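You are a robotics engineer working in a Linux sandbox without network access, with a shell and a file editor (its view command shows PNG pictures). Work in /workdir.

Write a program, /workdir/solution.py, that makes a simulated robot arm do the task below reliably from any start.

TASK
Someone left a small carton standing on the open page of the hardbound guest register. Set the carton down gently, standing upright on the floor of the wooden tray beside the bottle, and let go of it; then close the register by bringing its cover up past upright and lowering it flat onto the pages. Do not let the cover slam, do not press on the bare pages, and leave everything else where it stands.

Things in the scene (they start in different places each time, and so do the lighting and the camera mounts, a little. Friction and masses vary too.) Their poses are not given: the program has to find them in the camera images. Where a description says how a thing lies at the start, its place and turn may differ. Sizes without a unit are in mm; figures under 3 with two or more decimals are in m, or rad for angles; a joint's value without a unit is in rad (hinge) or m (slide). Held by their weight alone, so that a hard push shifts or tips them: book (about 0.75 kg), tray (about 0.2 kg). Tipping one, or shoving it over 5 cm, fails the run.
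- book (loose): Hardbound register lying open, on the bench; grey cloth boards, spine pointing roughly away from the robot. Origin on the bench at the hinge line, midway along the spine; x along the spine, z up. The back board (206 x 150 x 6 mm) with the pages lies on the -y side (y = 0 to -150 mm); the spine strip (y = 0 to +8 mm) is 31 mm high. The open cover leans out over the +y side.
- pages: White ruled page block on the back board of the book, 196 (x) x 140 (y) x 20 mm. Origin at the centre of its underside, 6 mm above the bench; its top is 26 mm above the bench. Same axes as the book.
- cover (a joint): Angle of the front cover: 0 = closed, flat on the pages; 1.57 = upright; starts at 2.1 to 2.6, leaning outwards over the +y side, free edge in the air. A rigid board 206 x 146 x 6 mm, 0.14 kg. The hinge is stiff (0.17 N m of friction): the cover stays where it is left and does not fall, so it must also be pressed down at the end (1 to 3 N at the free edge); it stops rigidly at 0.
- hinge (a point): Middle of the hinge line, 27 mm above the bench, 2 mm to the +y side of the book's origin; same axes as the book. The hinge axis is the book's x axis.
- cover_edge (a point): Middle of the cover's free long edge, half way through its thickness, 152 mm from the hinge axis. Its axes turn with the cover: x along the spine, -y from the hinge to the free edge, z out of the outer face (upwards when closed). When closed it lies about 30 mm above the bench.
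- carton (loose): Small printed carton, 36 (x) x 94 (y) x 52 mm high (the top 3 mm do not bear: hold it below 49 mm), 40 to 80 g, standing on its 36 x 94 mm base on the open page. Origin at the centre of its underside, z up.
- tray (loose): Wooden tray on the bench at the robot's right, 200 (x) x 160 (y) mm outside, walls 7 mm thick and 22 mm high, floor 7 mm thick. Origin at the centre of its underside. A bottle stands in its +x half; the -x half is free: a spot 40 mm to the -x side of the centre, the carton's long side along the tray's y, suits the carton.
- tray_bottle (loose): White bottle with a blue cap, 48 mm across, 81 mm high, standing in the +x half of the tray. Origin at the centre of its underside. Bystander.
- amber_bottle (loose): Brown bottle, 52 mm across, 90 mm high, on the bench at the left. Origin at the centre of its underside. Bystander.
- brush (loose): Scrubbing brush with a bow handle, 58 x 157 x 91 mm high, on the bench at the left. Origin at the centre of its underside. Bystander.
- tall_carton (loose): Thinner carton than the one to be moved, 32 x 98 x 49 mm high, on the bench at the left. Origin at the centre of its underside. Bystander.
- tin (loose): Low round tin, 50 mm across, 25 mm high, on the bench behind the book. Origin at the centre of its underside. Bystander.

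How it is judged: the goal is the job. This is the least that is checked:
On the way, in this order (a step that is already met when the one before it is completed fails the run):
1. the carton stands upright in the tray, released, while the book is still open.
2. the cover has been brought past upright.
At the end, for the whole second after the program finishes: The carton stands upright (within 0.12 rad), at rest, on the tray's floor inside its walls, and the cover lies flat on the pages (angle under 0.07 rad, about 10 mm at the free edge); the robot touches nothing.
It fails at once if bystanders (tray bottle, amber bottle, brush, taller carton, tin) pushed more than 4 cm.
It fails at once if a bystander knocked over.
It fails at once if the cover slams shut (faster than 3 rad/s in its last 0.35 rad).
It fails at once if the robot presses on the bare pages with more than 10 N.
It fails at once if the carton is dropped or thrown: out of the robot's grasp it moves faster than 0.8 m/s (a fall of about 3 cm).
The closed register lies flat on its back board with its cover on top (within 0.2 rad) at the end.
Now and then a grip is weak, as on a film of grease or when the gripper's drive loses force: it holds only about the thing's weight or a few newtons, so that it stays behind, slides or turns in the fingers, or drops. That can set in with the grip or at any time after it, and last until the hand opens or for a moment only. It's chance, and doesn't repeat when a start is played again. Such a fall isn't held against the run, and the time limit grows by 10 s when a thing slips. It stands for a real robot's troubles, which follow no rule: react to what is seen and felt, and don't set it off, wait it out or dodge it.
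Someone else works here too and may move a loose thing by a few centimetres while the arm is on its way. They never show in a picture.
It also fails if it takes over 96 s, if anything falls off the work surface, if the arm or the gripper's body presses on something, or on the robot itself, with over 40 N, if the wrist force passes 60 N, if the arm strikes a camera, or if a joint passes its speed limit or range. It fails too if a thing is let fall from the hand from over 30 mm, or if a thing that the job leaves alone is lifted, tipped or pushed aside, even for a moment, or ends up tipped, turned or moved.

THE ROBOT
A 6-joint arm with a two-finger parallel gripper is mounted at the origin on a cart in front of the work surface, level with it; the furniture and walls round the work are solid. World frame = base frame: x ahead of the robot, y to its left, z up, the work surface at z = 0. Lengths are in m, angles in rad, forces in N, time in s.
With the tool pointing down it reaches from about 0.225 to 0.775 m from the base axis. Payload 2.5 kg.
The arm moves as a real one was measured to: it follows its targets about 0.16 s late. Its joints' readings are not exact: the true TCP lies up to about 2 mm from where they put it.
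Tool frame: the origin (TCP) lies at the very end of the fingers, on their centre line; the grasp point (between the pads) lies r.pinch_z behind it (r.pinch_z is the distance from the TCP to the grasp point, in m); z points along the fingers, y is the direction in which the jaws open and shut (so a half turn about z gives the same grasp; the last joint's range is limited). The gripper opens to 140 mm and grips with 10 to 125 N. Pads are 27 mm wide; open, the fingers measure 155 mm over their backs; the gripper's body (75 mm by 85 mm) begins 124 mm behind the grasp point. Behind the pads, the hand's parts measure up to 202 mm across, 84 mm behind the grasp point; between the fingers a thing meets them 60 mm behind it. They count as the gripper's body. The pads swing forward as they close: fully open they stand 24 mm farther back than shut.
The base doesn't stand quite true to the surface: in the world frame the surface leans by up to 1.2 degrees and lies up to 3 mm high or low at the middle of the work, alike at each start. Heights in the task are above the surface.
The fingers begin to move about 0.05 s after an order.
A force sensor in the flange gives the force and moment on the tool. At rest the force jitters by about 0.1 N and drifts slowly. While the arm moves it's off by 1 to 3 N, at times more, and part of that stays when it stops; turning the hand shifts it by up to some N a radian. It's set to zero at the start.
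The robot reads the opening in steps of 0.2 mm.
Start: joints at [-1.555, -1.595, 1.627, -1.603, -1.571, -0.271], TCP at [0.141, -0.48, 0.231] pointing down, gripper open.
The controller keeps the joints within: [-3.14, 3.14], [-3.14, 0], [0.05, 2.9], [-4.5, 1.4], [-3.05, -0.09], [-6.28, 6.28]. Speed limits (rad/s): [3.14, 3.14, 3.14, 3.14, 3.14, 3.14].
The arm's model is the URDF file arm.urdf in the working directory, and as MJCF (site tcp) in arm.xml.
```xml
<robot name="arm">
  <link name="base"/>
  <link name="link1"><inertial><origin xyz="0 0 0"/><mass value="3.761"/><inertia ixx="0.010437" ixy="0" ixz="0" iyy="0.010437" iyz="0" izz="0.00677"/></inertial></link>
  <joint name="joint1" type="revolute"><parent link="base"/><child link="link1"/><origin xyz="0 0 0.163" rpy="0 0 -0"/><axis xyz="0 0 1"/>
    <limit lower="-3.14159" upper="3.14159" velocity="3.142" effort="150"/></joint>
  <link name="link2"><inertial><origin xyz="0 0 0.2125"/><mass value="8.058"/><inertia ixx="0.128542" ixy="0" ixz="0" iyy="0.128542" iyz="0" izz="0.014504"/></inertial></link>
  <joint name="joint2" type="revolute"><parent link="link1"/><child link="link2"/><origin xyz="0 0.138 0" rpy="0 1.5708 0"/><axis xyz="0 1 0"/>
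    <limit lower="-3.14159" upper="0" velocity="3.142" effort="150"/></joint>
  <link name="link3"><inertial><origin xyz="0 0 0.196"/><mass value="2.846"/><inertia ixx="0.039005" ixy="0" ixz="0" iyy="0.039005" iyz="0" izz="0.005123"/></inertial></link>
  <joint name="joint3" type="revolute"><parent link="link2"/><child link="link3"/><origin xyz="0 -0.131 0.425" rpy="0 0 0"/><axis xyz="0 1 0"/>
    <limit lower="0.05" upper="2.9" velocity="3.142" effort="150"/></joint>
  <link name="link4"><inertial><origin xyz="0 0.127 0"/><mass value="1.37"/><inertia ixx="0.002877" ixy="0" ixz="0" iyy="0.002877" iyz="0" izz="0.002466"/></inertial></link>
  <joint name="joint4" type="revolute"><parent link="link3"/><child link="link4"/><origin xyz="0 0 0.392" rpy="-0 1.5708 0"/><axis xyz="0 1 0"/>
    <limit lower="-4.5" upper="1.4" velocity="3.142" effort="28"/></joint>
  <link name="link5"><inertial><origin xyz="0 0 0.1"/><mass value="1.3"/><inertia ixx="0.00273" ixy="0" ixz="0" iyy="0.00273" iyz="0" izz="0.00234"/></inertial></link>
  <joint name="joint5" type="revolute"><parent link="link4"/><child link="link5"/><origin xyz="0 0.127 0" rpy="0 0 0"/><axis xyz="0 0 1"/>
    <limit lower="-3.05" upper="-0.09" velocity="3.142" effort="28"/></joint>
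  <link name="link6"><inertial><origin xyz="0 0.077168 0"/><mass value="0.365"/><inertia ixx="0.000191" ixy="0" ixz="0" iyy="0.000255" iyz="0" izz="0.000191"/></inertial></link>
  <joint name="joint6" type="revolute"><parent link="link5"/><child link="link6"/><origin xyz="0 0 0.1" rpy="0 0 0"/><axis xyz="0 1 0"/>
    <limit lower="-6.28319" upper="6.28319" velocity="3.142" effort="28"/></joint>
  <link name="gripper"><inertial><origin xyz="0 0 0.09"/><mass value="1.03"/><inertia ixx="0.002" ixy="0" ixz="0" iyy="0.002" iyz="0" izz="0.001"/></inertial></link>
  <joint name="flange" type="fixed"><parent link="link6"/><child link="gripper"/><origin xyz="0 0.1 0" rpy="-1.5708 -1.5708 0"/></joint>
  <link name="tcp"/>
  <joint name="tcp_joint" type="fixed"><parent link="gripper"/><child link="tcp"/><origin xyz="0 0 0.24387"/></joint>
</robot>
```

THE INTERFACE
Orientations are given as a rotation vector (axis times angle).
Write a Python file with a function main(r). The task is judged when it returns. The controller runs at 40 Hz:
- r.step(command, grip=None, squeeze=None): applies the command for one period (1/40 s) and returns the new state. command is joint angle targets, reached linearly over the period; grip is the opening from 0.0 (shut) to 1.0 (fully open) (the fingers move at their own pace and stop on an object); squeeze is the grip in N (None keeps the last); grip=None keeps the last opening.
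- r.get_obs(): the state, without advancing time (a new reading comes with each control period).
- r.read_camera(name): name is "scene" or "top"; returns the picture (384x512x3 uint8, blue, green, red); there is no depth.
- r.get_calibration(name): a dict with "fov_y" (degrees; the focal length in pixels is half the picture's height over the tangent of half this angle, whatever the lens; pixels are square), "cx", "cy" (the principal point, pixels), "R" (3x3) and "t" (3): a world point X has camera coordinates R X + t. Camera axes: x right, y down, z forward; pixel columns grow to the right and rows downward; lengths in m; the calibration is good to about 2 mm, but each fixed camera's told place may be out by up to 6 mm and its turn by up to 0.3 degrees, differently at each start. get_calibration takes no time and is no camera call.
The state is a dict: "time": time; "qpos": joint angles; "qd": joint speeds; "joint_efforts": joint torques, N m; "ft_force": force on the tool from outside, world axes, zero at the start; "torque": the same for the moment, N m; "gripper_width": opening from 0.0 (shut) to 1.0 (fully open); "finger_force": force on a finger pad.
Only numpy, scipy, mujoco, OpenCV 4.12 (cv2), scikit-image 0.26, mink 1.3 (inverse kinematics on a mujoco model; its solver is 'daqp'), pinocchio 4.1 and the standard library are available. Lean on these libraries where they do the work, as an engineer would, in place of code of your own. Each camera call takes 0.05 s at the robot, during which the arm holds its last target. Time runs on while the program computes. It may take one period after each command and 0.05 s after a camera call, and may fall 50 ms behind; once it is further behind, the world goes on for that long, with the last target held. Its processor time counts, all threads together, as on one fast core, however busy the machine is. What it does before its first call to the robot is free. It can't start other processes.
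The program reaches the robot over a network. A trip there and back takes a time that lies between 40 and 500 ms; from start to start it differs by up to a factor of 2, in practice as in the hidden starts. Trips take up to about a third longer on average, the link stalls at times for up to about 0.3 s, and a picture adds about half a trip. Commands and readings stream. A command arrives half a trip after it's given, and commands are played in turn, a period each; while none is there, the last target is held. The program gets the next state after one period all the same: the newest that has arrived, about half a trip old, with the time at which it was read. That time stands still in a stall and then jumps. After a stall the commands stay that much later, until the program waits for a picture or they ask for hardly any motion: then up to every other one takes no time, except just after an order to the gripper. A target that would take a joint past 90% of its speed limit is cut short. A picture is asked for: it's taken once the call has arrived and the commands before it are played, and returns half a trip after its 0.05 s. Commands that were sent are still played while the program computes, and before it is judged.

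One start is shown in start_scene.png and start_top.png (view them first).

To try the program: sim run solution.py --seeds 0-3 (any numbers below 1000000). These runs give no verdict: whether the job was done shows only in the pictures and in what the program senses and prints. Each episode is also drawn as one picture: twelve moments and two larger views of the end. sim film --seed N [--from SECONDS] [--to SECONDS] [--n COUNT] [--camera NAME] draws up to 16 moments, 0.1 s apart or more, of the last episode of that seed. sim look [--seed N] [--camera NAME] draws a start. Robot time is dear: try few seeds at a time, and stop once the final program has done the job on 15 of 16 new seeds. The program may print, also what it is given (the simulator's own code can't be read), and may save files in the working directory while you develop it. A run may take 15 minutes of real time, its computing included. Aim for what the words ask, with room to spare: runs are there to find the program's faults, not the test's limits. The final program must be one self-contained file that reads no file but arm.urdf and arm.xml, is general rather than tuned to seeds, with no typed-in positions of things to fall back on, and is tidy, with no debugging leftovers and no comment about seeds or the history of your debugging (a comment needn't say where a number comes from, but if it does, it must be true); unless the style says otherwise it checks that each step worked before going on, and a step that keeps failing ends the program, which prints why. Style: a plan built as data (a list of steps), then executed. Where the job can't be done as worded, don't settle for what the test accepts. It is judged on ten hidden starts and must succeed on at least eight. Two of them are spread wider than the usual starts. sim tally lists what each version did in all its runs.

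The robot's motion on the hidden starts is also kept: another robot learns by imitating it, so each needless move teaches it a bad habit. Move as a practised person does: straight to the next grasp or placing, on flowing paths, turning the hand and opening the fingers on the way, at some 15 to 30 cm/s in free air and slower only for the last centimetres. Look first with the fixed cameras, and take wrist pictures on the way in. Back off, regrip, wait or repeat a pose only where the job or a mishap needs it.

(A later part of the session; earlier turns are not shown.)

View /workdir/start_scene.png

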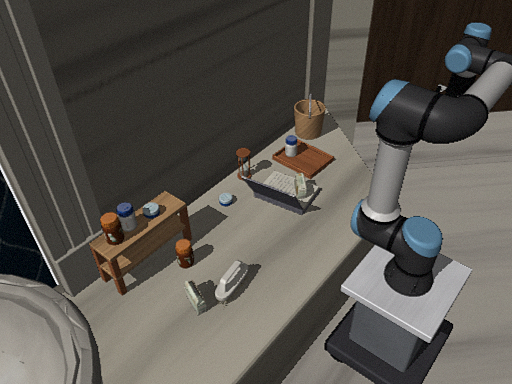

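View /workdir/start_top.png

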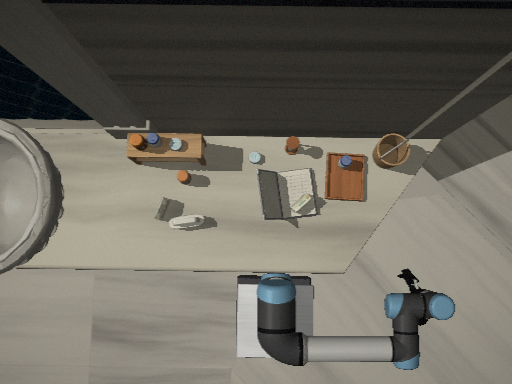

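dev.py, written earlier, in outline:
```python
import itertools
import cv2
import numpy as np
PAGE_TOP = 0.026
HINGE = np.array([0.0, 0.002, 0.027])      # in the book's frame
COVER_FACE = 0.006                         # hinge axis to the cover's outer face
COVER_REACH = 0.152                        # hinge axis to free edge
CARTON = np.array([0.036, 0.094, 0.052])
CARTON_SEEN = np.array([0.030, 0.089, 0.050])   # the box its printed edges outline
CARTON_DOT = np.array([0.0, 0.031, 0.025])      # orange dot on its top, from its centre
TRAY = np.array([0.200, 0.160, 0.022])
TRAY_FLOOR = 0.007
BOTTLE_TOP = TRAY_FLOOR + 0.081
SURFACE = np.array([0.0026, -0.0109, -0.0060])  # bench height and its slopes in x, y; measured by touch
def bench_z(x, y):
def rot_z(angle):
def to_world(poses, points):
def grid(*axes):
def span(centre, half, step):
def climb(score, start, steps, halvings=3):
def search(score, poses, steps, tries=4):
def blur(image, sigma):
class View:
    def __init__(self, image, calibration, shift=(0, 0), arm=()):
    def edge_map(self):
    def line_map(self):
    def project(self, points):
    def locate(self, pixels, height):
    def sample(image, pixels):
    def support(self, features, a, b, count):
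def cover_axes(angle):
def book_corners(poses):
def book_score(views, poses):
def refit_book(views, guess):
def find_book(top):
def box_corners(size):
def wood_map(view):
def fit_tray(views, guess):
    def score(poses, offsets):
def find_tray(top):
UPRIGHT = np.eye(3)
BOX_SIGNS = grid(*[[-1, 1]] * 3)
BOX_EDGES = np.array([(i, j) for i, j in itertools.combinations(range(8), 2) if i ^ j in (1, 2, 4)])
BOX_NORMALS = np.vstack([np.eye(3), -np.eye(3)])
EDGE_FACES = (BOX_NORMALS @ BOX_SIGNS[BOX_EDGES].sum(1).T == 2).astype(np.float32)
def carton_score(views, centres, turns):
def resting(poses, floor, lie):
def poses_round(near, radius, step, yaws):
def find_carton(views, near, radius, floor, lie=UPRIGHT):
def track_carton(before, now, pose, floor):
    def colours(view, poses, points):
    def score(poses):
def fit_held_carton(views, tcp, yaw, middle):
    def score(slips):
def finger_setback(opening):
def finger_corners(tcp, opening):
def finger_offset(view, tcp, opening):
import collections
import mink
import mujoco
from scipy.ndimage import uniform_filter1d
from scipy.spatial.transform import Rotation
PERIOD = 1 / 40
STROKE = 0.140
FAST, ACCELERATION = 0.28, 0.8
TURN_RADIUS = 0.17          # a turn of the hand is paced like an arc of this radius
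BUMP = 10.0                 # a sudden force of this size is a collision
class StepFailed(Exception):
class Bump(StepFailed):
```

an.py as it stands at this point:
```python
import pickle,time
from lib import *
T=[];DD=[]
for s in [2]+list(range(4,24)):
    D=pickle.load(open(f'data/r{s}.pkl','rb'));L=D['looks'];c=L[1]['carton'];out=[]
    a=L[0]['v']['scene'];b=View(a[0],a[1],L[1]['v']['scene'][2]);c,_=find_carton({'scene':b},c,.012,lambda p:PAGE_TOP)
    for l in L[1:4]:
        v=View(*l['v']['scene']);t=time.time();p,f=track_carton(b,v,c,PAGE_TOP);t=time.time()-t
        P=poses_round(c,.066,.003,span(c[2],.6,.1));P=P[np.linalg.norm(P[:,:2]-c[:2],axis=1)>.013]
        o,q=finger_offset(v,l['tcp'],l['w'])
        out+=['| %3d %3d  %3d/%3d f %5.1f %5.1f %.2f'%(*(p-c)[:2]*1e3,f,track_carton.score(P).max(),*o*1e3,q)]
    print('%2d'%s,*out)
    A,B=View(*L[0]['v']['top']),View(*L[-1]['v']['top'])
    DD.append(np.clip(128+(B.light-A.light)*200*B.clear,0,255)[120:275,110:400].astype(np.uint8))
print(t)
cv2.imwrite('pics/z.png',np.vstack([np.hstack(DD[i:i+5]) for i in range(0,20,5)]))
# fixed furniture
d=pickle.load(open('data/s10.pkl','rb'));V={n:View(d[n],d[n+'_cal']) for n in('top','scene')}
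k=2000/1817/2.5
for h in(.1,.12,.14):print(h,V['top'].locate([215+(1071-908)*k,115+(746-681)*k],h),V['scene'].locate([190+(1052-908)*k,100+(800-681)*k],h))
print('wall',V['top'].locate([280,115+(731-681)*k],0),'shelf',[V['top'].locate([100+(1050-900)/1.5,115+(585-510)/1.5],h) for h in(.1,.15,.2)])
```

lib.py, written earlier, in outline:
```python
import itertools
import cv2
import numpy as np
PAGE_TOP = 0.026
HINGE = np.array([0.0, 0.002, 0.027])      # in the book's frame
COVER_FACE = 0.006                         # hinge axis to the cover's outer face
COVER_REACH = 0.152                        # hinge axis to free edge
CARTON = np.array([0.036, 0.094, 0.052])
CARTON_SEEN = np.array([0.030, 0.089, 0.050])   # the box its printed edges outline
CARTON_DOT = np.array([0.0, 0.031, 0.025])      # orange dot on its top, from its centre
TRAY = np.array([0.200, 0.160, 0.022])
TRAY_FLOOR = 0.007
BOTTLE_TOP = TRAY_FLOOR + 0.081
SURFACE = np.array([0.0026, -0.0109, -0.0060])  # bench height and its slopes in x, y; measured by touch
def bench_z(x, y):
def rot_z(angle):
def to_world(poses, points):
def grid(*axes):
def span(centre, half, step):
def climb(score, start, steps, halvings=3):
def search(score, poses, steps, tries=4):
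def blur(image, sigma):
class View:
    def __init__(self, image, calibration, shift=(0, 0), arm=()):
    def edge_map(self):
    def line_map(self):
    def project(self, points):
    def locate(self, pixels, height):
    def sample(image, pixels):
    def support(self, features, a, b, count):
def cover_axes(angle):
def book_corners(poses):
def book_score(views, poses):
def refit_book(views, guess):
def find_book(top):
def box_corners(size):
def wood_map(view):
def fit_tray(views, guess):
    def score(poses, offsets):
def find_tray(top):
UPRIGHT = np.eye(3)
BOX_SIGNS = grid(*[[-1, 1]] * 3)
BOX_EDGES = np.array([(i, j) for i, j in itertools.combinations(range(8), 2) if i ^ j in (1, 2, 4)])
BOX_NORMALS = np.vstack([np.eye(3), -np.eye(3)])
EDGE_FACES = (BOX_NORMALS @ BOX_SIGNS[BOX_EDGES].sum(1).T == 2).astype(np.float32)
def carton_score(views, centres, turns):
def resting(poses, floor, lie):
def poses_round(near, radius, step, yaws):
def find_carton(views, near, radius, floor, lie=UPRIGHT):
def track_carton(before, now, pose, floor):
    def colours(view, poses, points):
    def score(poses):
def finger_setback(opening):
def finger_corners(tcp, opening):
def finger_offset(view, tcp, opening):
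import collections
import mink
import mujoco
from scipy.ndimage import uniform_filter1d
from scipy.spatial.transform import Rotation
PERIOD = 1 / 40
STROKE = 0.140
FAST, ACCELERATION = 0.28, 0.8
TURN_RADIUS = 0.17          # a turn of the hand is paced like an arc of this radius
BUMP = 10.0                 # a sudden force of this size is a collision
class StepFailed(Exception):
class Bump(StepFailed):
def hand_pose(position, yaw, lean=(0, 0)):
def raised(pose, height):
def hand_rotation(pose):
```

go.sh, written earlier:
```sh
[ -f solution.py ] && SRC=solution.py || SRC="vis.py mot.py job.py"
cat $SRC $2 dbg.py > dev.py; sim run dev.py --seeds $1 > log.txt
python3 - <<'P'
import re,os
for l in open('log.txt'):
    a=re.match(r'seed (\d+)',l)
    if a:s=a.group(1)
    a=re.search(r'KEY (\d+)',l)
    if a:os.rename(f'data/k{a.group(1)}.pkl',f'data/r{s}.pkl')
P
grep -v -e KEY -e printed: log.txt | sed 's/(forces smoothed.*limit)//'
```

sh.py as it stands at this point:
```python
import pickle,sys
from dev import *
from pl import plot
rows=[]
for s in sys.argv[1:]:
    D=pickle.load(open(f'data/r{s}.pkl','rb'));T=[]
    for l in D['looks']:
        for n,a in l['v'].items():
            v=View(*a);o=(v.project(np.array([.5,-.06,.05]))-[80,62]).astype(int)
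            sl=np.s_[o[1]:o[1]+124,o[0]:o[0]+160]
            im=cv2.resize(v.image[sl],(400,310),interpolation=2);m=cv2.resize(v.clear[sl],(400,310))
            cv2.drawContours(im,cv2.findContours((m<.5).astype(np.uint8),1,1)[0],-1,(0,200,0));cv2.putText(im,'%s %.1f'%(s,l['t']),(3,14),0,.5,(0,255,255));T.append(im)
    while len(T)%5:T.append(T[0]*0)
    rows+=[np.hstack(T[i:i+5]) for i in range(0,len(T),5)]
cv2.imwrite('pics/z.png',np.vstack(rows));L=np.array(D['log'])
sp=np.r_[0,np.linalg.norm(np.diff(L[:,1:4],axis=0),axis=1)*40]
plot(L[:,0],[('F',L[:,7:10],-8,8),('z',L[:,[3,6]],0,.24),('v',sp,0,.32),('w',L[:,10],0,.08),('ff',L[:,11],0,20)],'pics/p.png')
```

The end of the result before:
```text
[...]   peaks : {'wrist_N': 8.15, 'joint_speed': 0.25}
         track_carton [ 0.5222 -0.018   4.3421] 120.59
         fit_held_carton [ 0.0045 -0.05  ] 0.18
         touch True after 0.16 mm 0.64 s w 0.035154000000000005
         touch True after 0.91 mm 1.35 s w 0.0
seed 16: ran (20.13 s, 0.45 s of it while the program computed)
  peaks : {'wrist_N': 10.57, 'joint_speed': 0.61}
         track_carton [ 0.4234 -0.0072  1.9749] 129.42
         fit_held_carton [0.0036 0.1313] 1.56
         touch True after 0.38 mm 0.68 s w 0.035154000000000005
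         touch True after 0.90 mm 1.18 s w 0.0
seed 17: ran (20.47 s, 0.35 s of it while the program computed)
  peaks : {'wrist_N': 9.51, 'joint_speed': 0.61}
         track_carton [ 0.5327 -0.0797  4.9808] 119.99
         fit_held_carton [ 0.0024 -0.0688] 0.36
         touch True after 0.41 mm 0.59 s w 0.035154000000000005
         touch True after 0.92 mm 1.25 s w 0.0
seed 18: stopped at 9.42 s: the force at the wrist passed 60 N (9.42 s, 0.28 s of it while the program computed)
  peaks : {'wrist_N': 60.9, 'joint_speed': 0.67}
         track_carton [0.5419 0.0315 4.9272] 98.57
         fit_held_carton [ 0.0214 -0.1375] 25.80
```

```bash
cd /workdir; grep -A16 -E '^seed (9|18):' log.txt | cut -c1-120; sim film --seed 18 --from 5.5 --to 9.4 --n 12; python3 sh.py 9; cat > an.py <<'E'
import pickle
from dev import *
T=[]
for s in [2]+list(range(4,19)):
    D=pickle.load(open(f'data/r{s}.pkl','rb'));l=D['looks'][2]
    v=View(*l['v']['scene']);o=(v.project(l['tcp'][:3,3])-[25,25]).astype(int)
    im=cv2.resize(v.image[o[1]:o[1]+50,o[0]:o[0]+50],(300,300),interpolation=2);cv2.putText(im,str(s),(3,14),0,.5,(0,255,255));T.append(im)
    v=View(*D['looks'][-1]['v']['scene']);T.append(cv2.resize(v.image[120:270,200:365],(330,300),interpolation=2))
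T+=[T[0]*0,T[1]*0]*2
cv2.imwrite('pics/z.png',np.vstack([np.hstack(T[i:i+6]) for i in range(0,len(T),6)]))
E
python3 an.py
```

View /workdir/pics/z.png

View /workdir/pics/p.png

```text
seed 9: ran (19.92 s, 0.54 s of it while the program computed)
  peaks (forces smoothed over 0.04 s; joint_speed as a share of its limit): {'wrist_N': 31.06, 'joint_speed': 0.53}
  printed:
      look 0.6 ('top', 'scene')
         find_book [0.4717 0.0015 0.175  2.1075] 69.94
         find_tray [ 0.5353 -0.2866 -0.2019] 107.64
         find_carton [ 0.5206 -0.0522  1.9456] 41.57
         find_carton [ 0.5052 -0.0462  1.9685] 63.67
         fit_tray [ 0.5246 -0.2808 -0.1919] 105.79
      look 3.9 ('scene',)
         track_carton [ 0.5052 -0.0462  1.9685] 120.33
         finger_offset [0.0052 0.0004] 0.85
      look 7.7 ('top', 'scene')
         fit_tray [ 0.5252 -0.2855 -0.1944] 138.30
         fit_tray [ 0.5262 -0.285  -0.1944] 88.74
         fit_held_carton [0.0094 0.0875] 6.89
         touch True after -2.57 mm 0.17 s w 0.034965
--
seed 18: stopped at 9.42 s: the force at the wrist passed 60 N (9.42 s, 0.28 s of it while the program computed)
  peaks (forces smoothed over 0.04 s; joint_speed as a share of its limit): {'wrist_N': 60.9, 'joint_speed': 0.67}
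  printed:
      look 0.7 ('top', 'scene')
         find_book [ 0.5516  0.1278 -0.3563  2.3   ] 93.40
         find_tray [ 0.5868 -0.2065  0.165 ] 104.85
         find_carton [0.5479 0.0352 4.9613] 38.69
         find_carton [0.5434 0.0295 4.896 ] 69.95
         fit_tray [ 0.5833 -0.2125  0.1725] 83.89
      look 4.4 ('scene',)
         track_carton [0.5419 0.0315 4.9272] 98.57
         finger_offset [-0.0031  0.001 ] 0.86
      look 8.5 ('top', 'scene')
         fit_tray [ 0.587  -0.2116  0.16  ] 116.68
         fit_tray [ 0.5868 -0.2114  0.165 ] 67.89
         fit_held_carton [ 0.0214 -0.1375] 25.80
    set_carton_down the hand ran into something
picture: /workdir/pics/part_1_18.png
```

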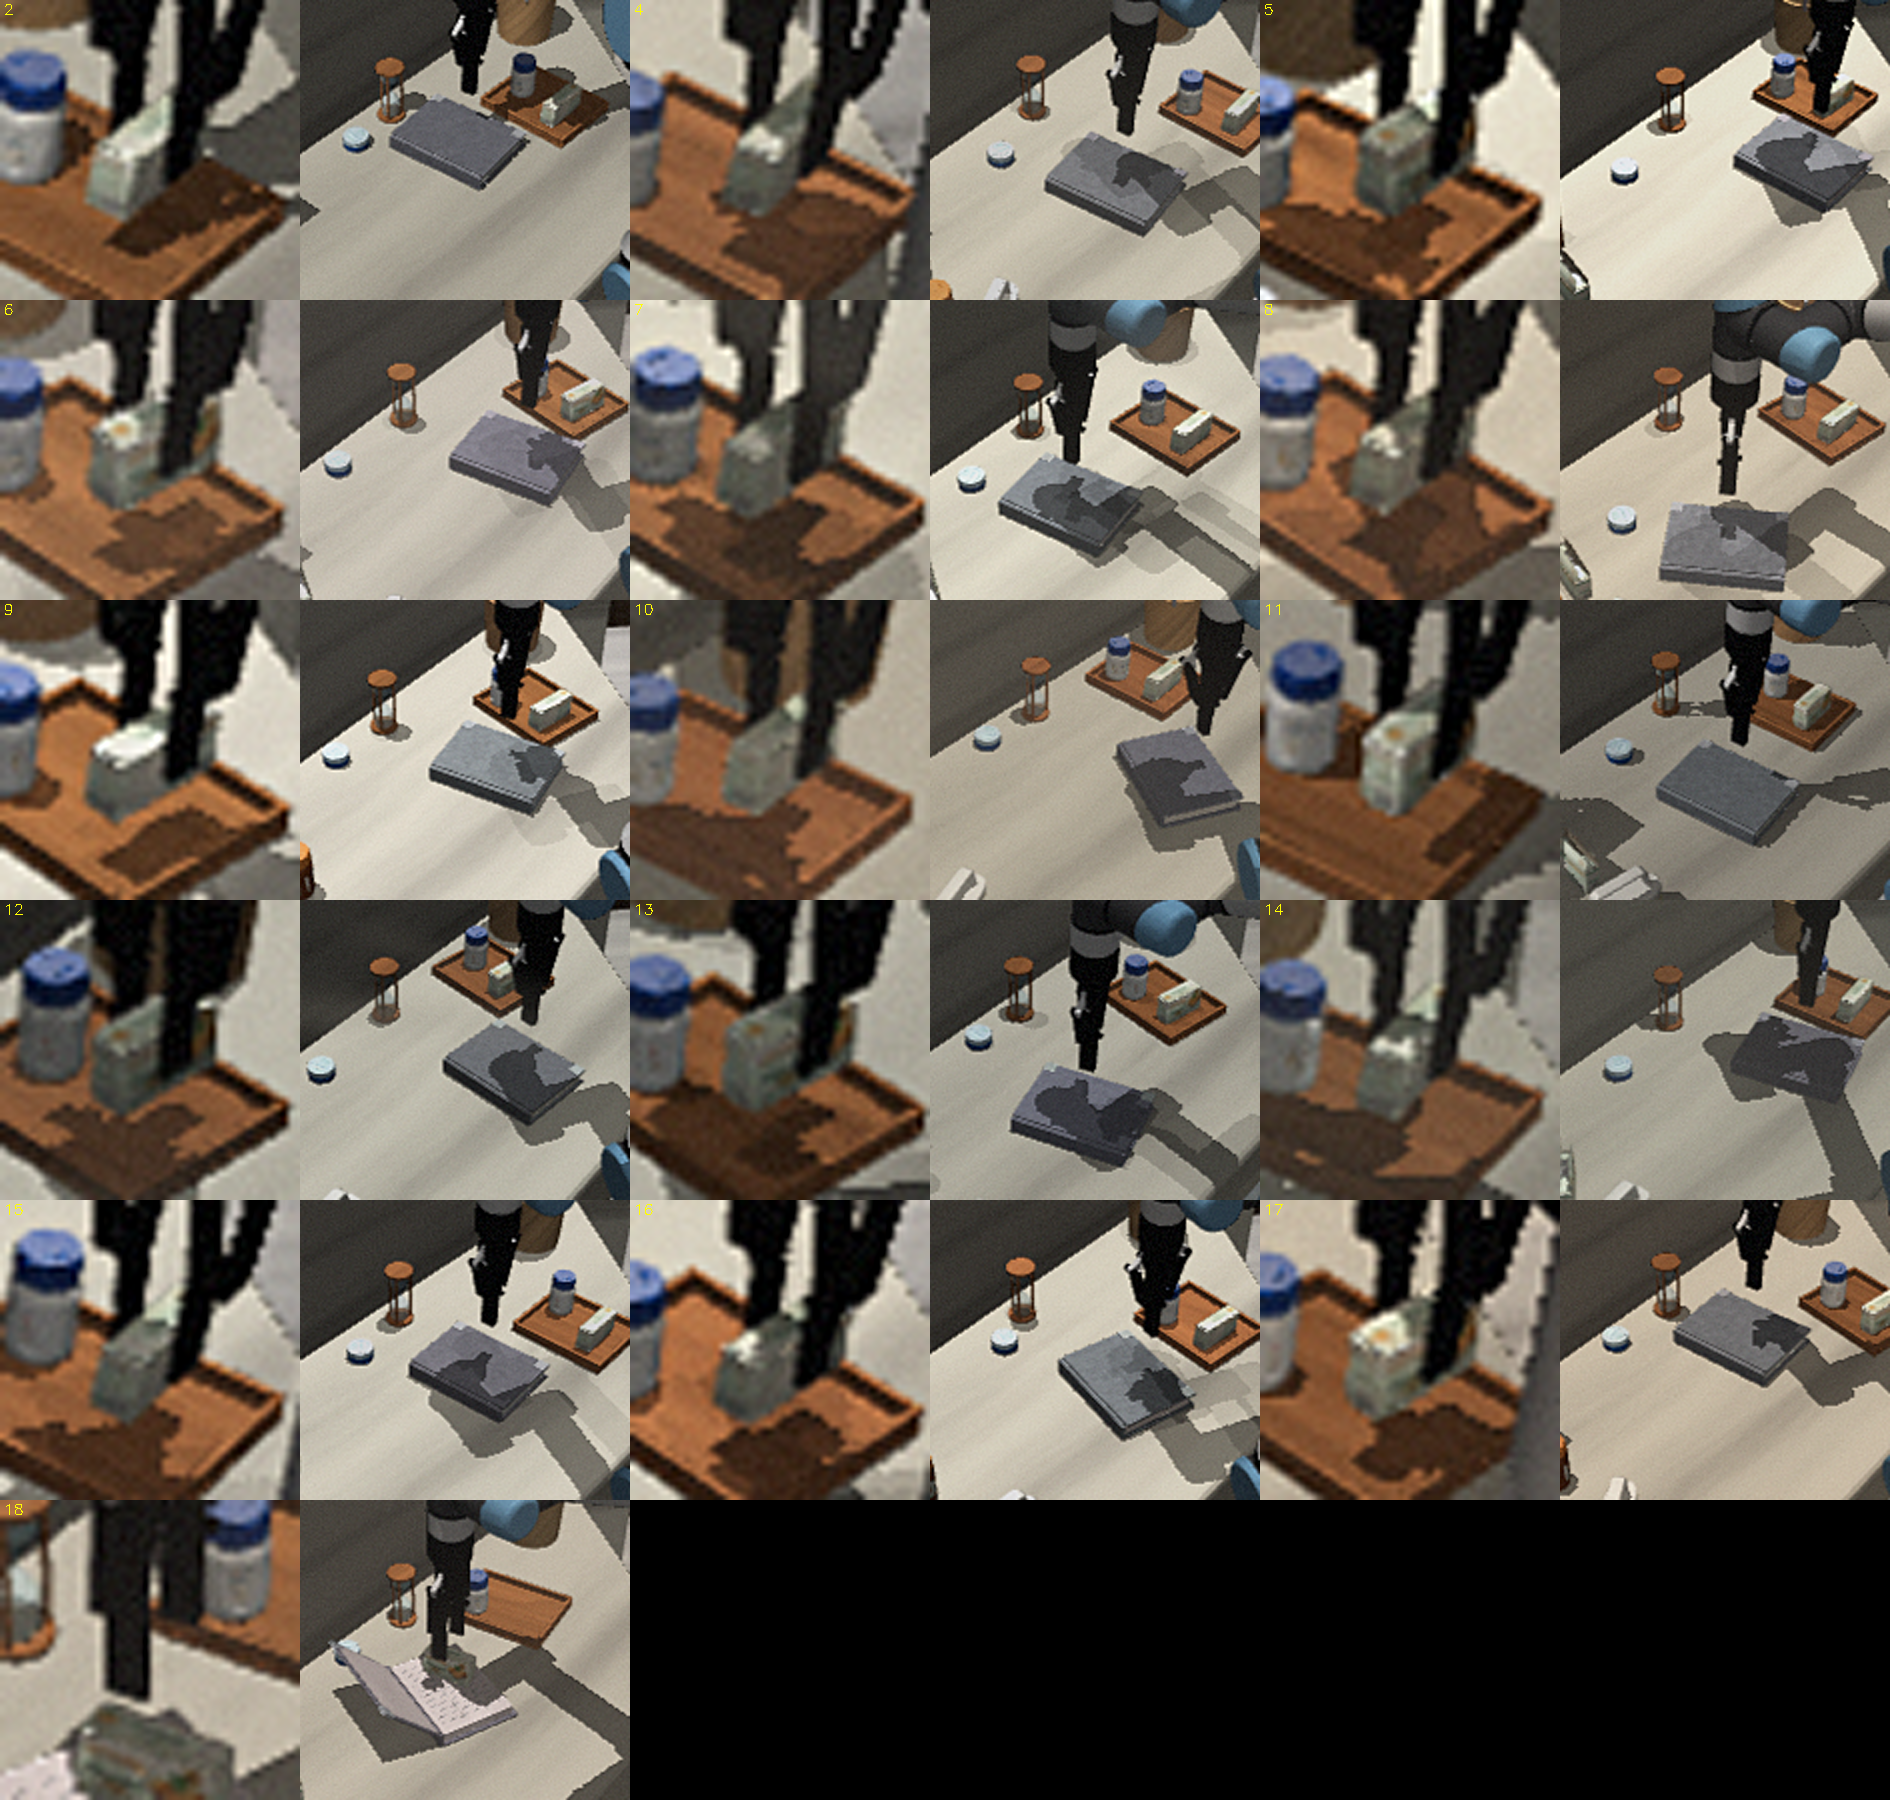

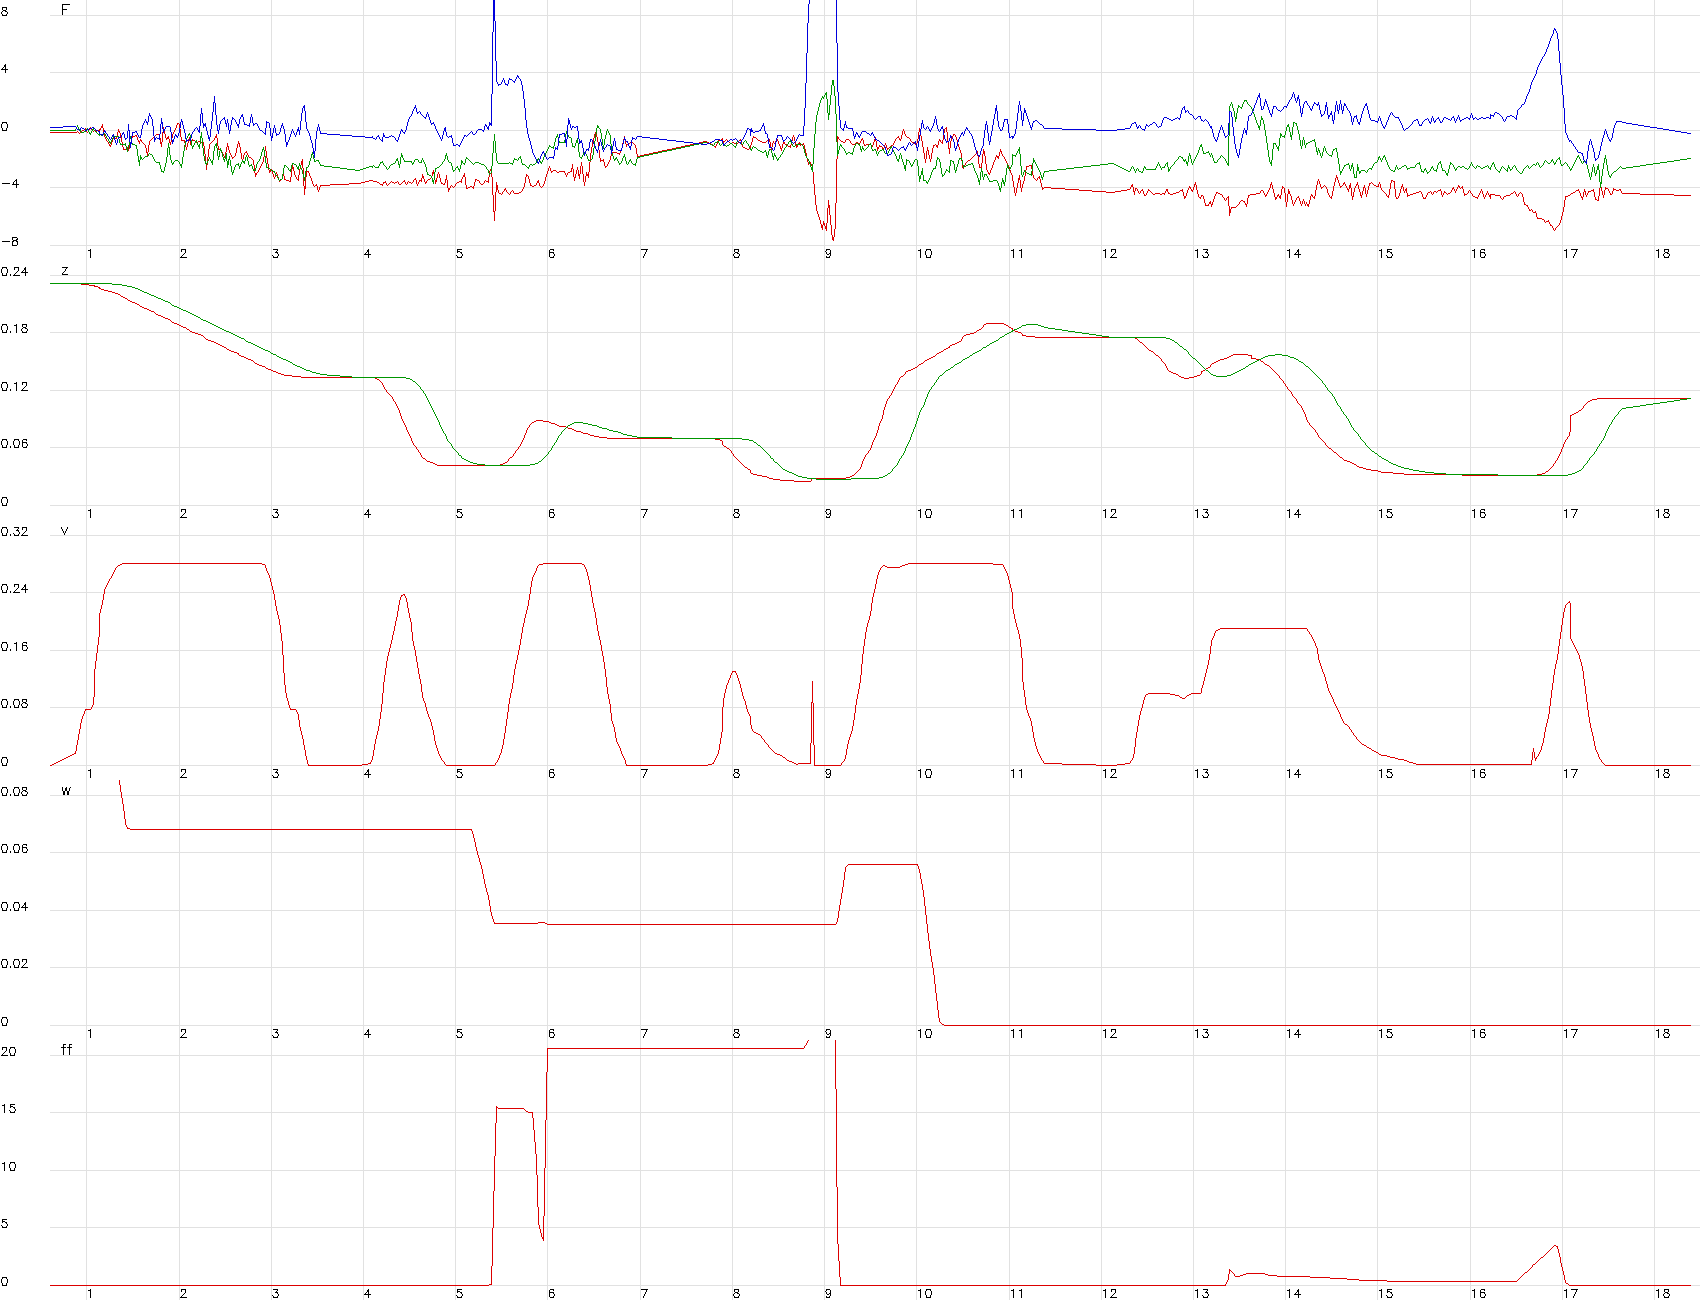

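```bash
cd /workdir; cat > ex1.py <<'E'
def main(r):
    global SQUEEZE,TIP_HEIGHT
    SQUEEZE=10.;TIP_HEIGHT=.038
    j=Job(r);j.survey();j.reach_carton();j.sight_carton();j.grasp_carton();TIP_HEIGHT=.018;j.carry_carton();j.sight_tray()
    a=j.arm;p=j.place_pose();a.move([raised(p,.024)]);F=[]
    for h in np.r_[np.linspace(.024,.001,16),[.001]*22]:
        a.command(raised(p,h));F.append((round((a.tcp()[2,3]-p[2])*1e3),round(np.linalg.norm(a.state['ft_force'])),round(a.state['finger_force'])))
    print('F',F[14:]);j.release_carton();a.move([raised(p,.1)])
E
mkdir -p data/a; cp data/r*.pkl data/a; bash go.sh 18-21 ex1.py | grep -E '^seed.*(ran|stop)|peaks|held|F |rror'
cat > an.py <<'E'
import pickle
from lib import *
for s in [2]+list(range(4,22)):
    D=pickle.load(open(f'data/r{s}.pkl','rb'));l=D['looks'][2];a=l['v']['scene'];tcp=l['tcp'];L=np.array(D['log'])
    if l['w']>.05:continue
    v=View(*a);caps=a[3];far=8 if np.linalg.norm(caps[8][0]-v.eye)>np.linalg.norm(caps[10][0]-v.eye) else 10;near=18-far
    v2=View(*a[:3],caps[:8]+[(caps[near][0],caps[near][1],.013),caps[near+1]])
    i=np.argmax(L[:,11]>5)+3;k=np.argmax(L[:,0]>=l['t'])
    print(s,*['%5.1f %5.2f g%5.1f |'%(p[0]*1e3,p[1],g) for p,g in(fit_held_carton({'s':x},tcp[:3,3],l['pose'][3],.007) for x in(v,v2))],'flip %d'%round(np.cos(l['carton'][2]-D['looks'][1]['pose'][3]+l['pose'][3])),'ff %.1f %.1f w %.1f'%(L[i:k,11].min(),L[i:k,11].max(),np.ptp(L[i:k,10])*1e3))
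E
python3 an.py
```

```text
seed 18: ran (13.39 s, 0.35 s of it while the program computed)
  peaks : {'wrist_N': 24.88, 'joint_speed': 0.67}
         fit_held_carton [0.0212 0.05  ] 16.03
    F [(24, 6, 9), (23, 6, 9), (22, 6, 9), (20, 5, 9), (19, 17, 9), (19, 17, 9), (17, 18, 9), (17, 18, 9), (16, 18, 9), (15, 18, 9), (14, 18, 9), (13, 18, 9), (11, 19, 9), (9, 20, 10), (7, 21, 11), (6, 22, 11), (5, 21, 12), (5, 22, 12), (4, 22, 12), (4, 23, 12), (4, 23, 12), (4, 23, 12), (3, 23, 12), (3, 23, 12)]
seed 19: ran (13.26 s, 0.45 s of it while the program computed)
  peaks : {'wrist_N': 42.72, 'joint_speed': 0.35}
         fit_held_carton [0.0216 0.025 ] 31.77
    F [(24, 0, 10), (24, 0, 10), (23, 1, 10), (22, 1, 10), (22, 1, 10), (21, 4, 10), (20, 23, 12), (18, 27, 13), (16, 29, 13), (15, 30, 14), (13, 31, 15), (12, 32, 15), (10, 34, 16), (10, 34, 16), (8, 36, 17), (7, 37, 17), (6, 37, 18), (6, 38, 18), (5, 38, 18), (5, 39, 18), (5, 39, 18), (5, 39, 18), (4, 40, 18), (4, 40, 18)]
seed 20: stopped at 9.74 s: the program stopped with an error, or used up its computing time (9.74 s, 0.25 s of it while the program computed)
  peaks : {'wrist_N': 35.79, 'joint_speed': 0.66}
         fit_held_carton [0.0186 0.0375] 14.29
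    F [(23, 11, 10), (22, 12, 10), (21, 11, 10), (20, 16, 10), (19, 18, 9), (18, 22, 10), (17, 23, 11), (16, 24, 11), (14, 25, 12), (13, 26, 12), (12, 27, 13), (10, 28, 13), (9, 29, 14), (9, 29, 14), (7, 30, 14), (6, 31, 15), (5, 32, 15), (5, 32, 16), (4, 32, 16), (4, 33, 16), (4, 33, 16), (4, 34, 16), (4, 33, 16), (3, 34, 16)]
seed 21: ran (13.25 s, 0.39 s of it while the program computed)
  peaks : {'wrist_N': 40.86, 'joint_speed': 0.6}
         fit_held_carton [0.0203 0.0625] 10.64
    F [(26, 0, 10), (25, 1, 10), (24, 1, 10), (23, 0, 10), (22, 0, 10), (21, 1, 10), (20, 19, 12), (18, 25, 13), (17, 26, 13), (16, 27, 13), (15, 28, 14), (14, 29, 14), (13, 30, 15), (11, 31, 15), (10, 33, 16), (9, 33, 16), (9, 33, 16), (8, 33, 17), (7, 34, 17), (6, 35, 18), (5, 37, 18), (5, 37, 18), (5, 37, 19), (4, 37, 19)]
Traceback (most recent call last):
  File "/workdir/an.py", line 9, in <module>
    print(s,*['%5.1f %5.2f g%5.1f |'%(p[0]*1e3,p[1],g) for p,g in(fit_held_carton({'s':x},tcp[:3,3],l['pose'][3],.007) for x in(v,v2))],'flip %d'%round(np.cos(l['carton'][2]-D['looks'][1]['pose'][3]+l['pose'][3])),'ff %.1f %.1f w %.1f'%(L[i:k,11].min(),L[i:k,11].max(),np.ptp(L[i:k,10])*1e3))
                                                                 ^^^^^^^^^^^^^^^^^^^^^^^^^^^^^^^^^^^^^^^^^^^^^^^^^^^^^^^^^^^^^^^^^^^^^
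  File "/workdir/an.py", line 9, in <genexpr>
    print(s,*['%5.1f %5.2f g%5.1f |'%(p[0]*1e3,p[1],g) for p,g in(fit_held_carton({'s':x},tcp[:3,3],l['pose'][3],.007) for x in(v,v2))],'flip %d'%round(np.cos(l['carton'][2]-D['looks'][1]['pose'][3]+l['pose'][3])),'ff %.1f %.1f w %.1f'%(L[i:k,11].min(),L[i:k,11].max(),np.ptp(L[i:k,10])*1e3))
                                                                  ^^^^^^^^^^^^^^^
NameError: name 'fit_held_carton' is not defined
```

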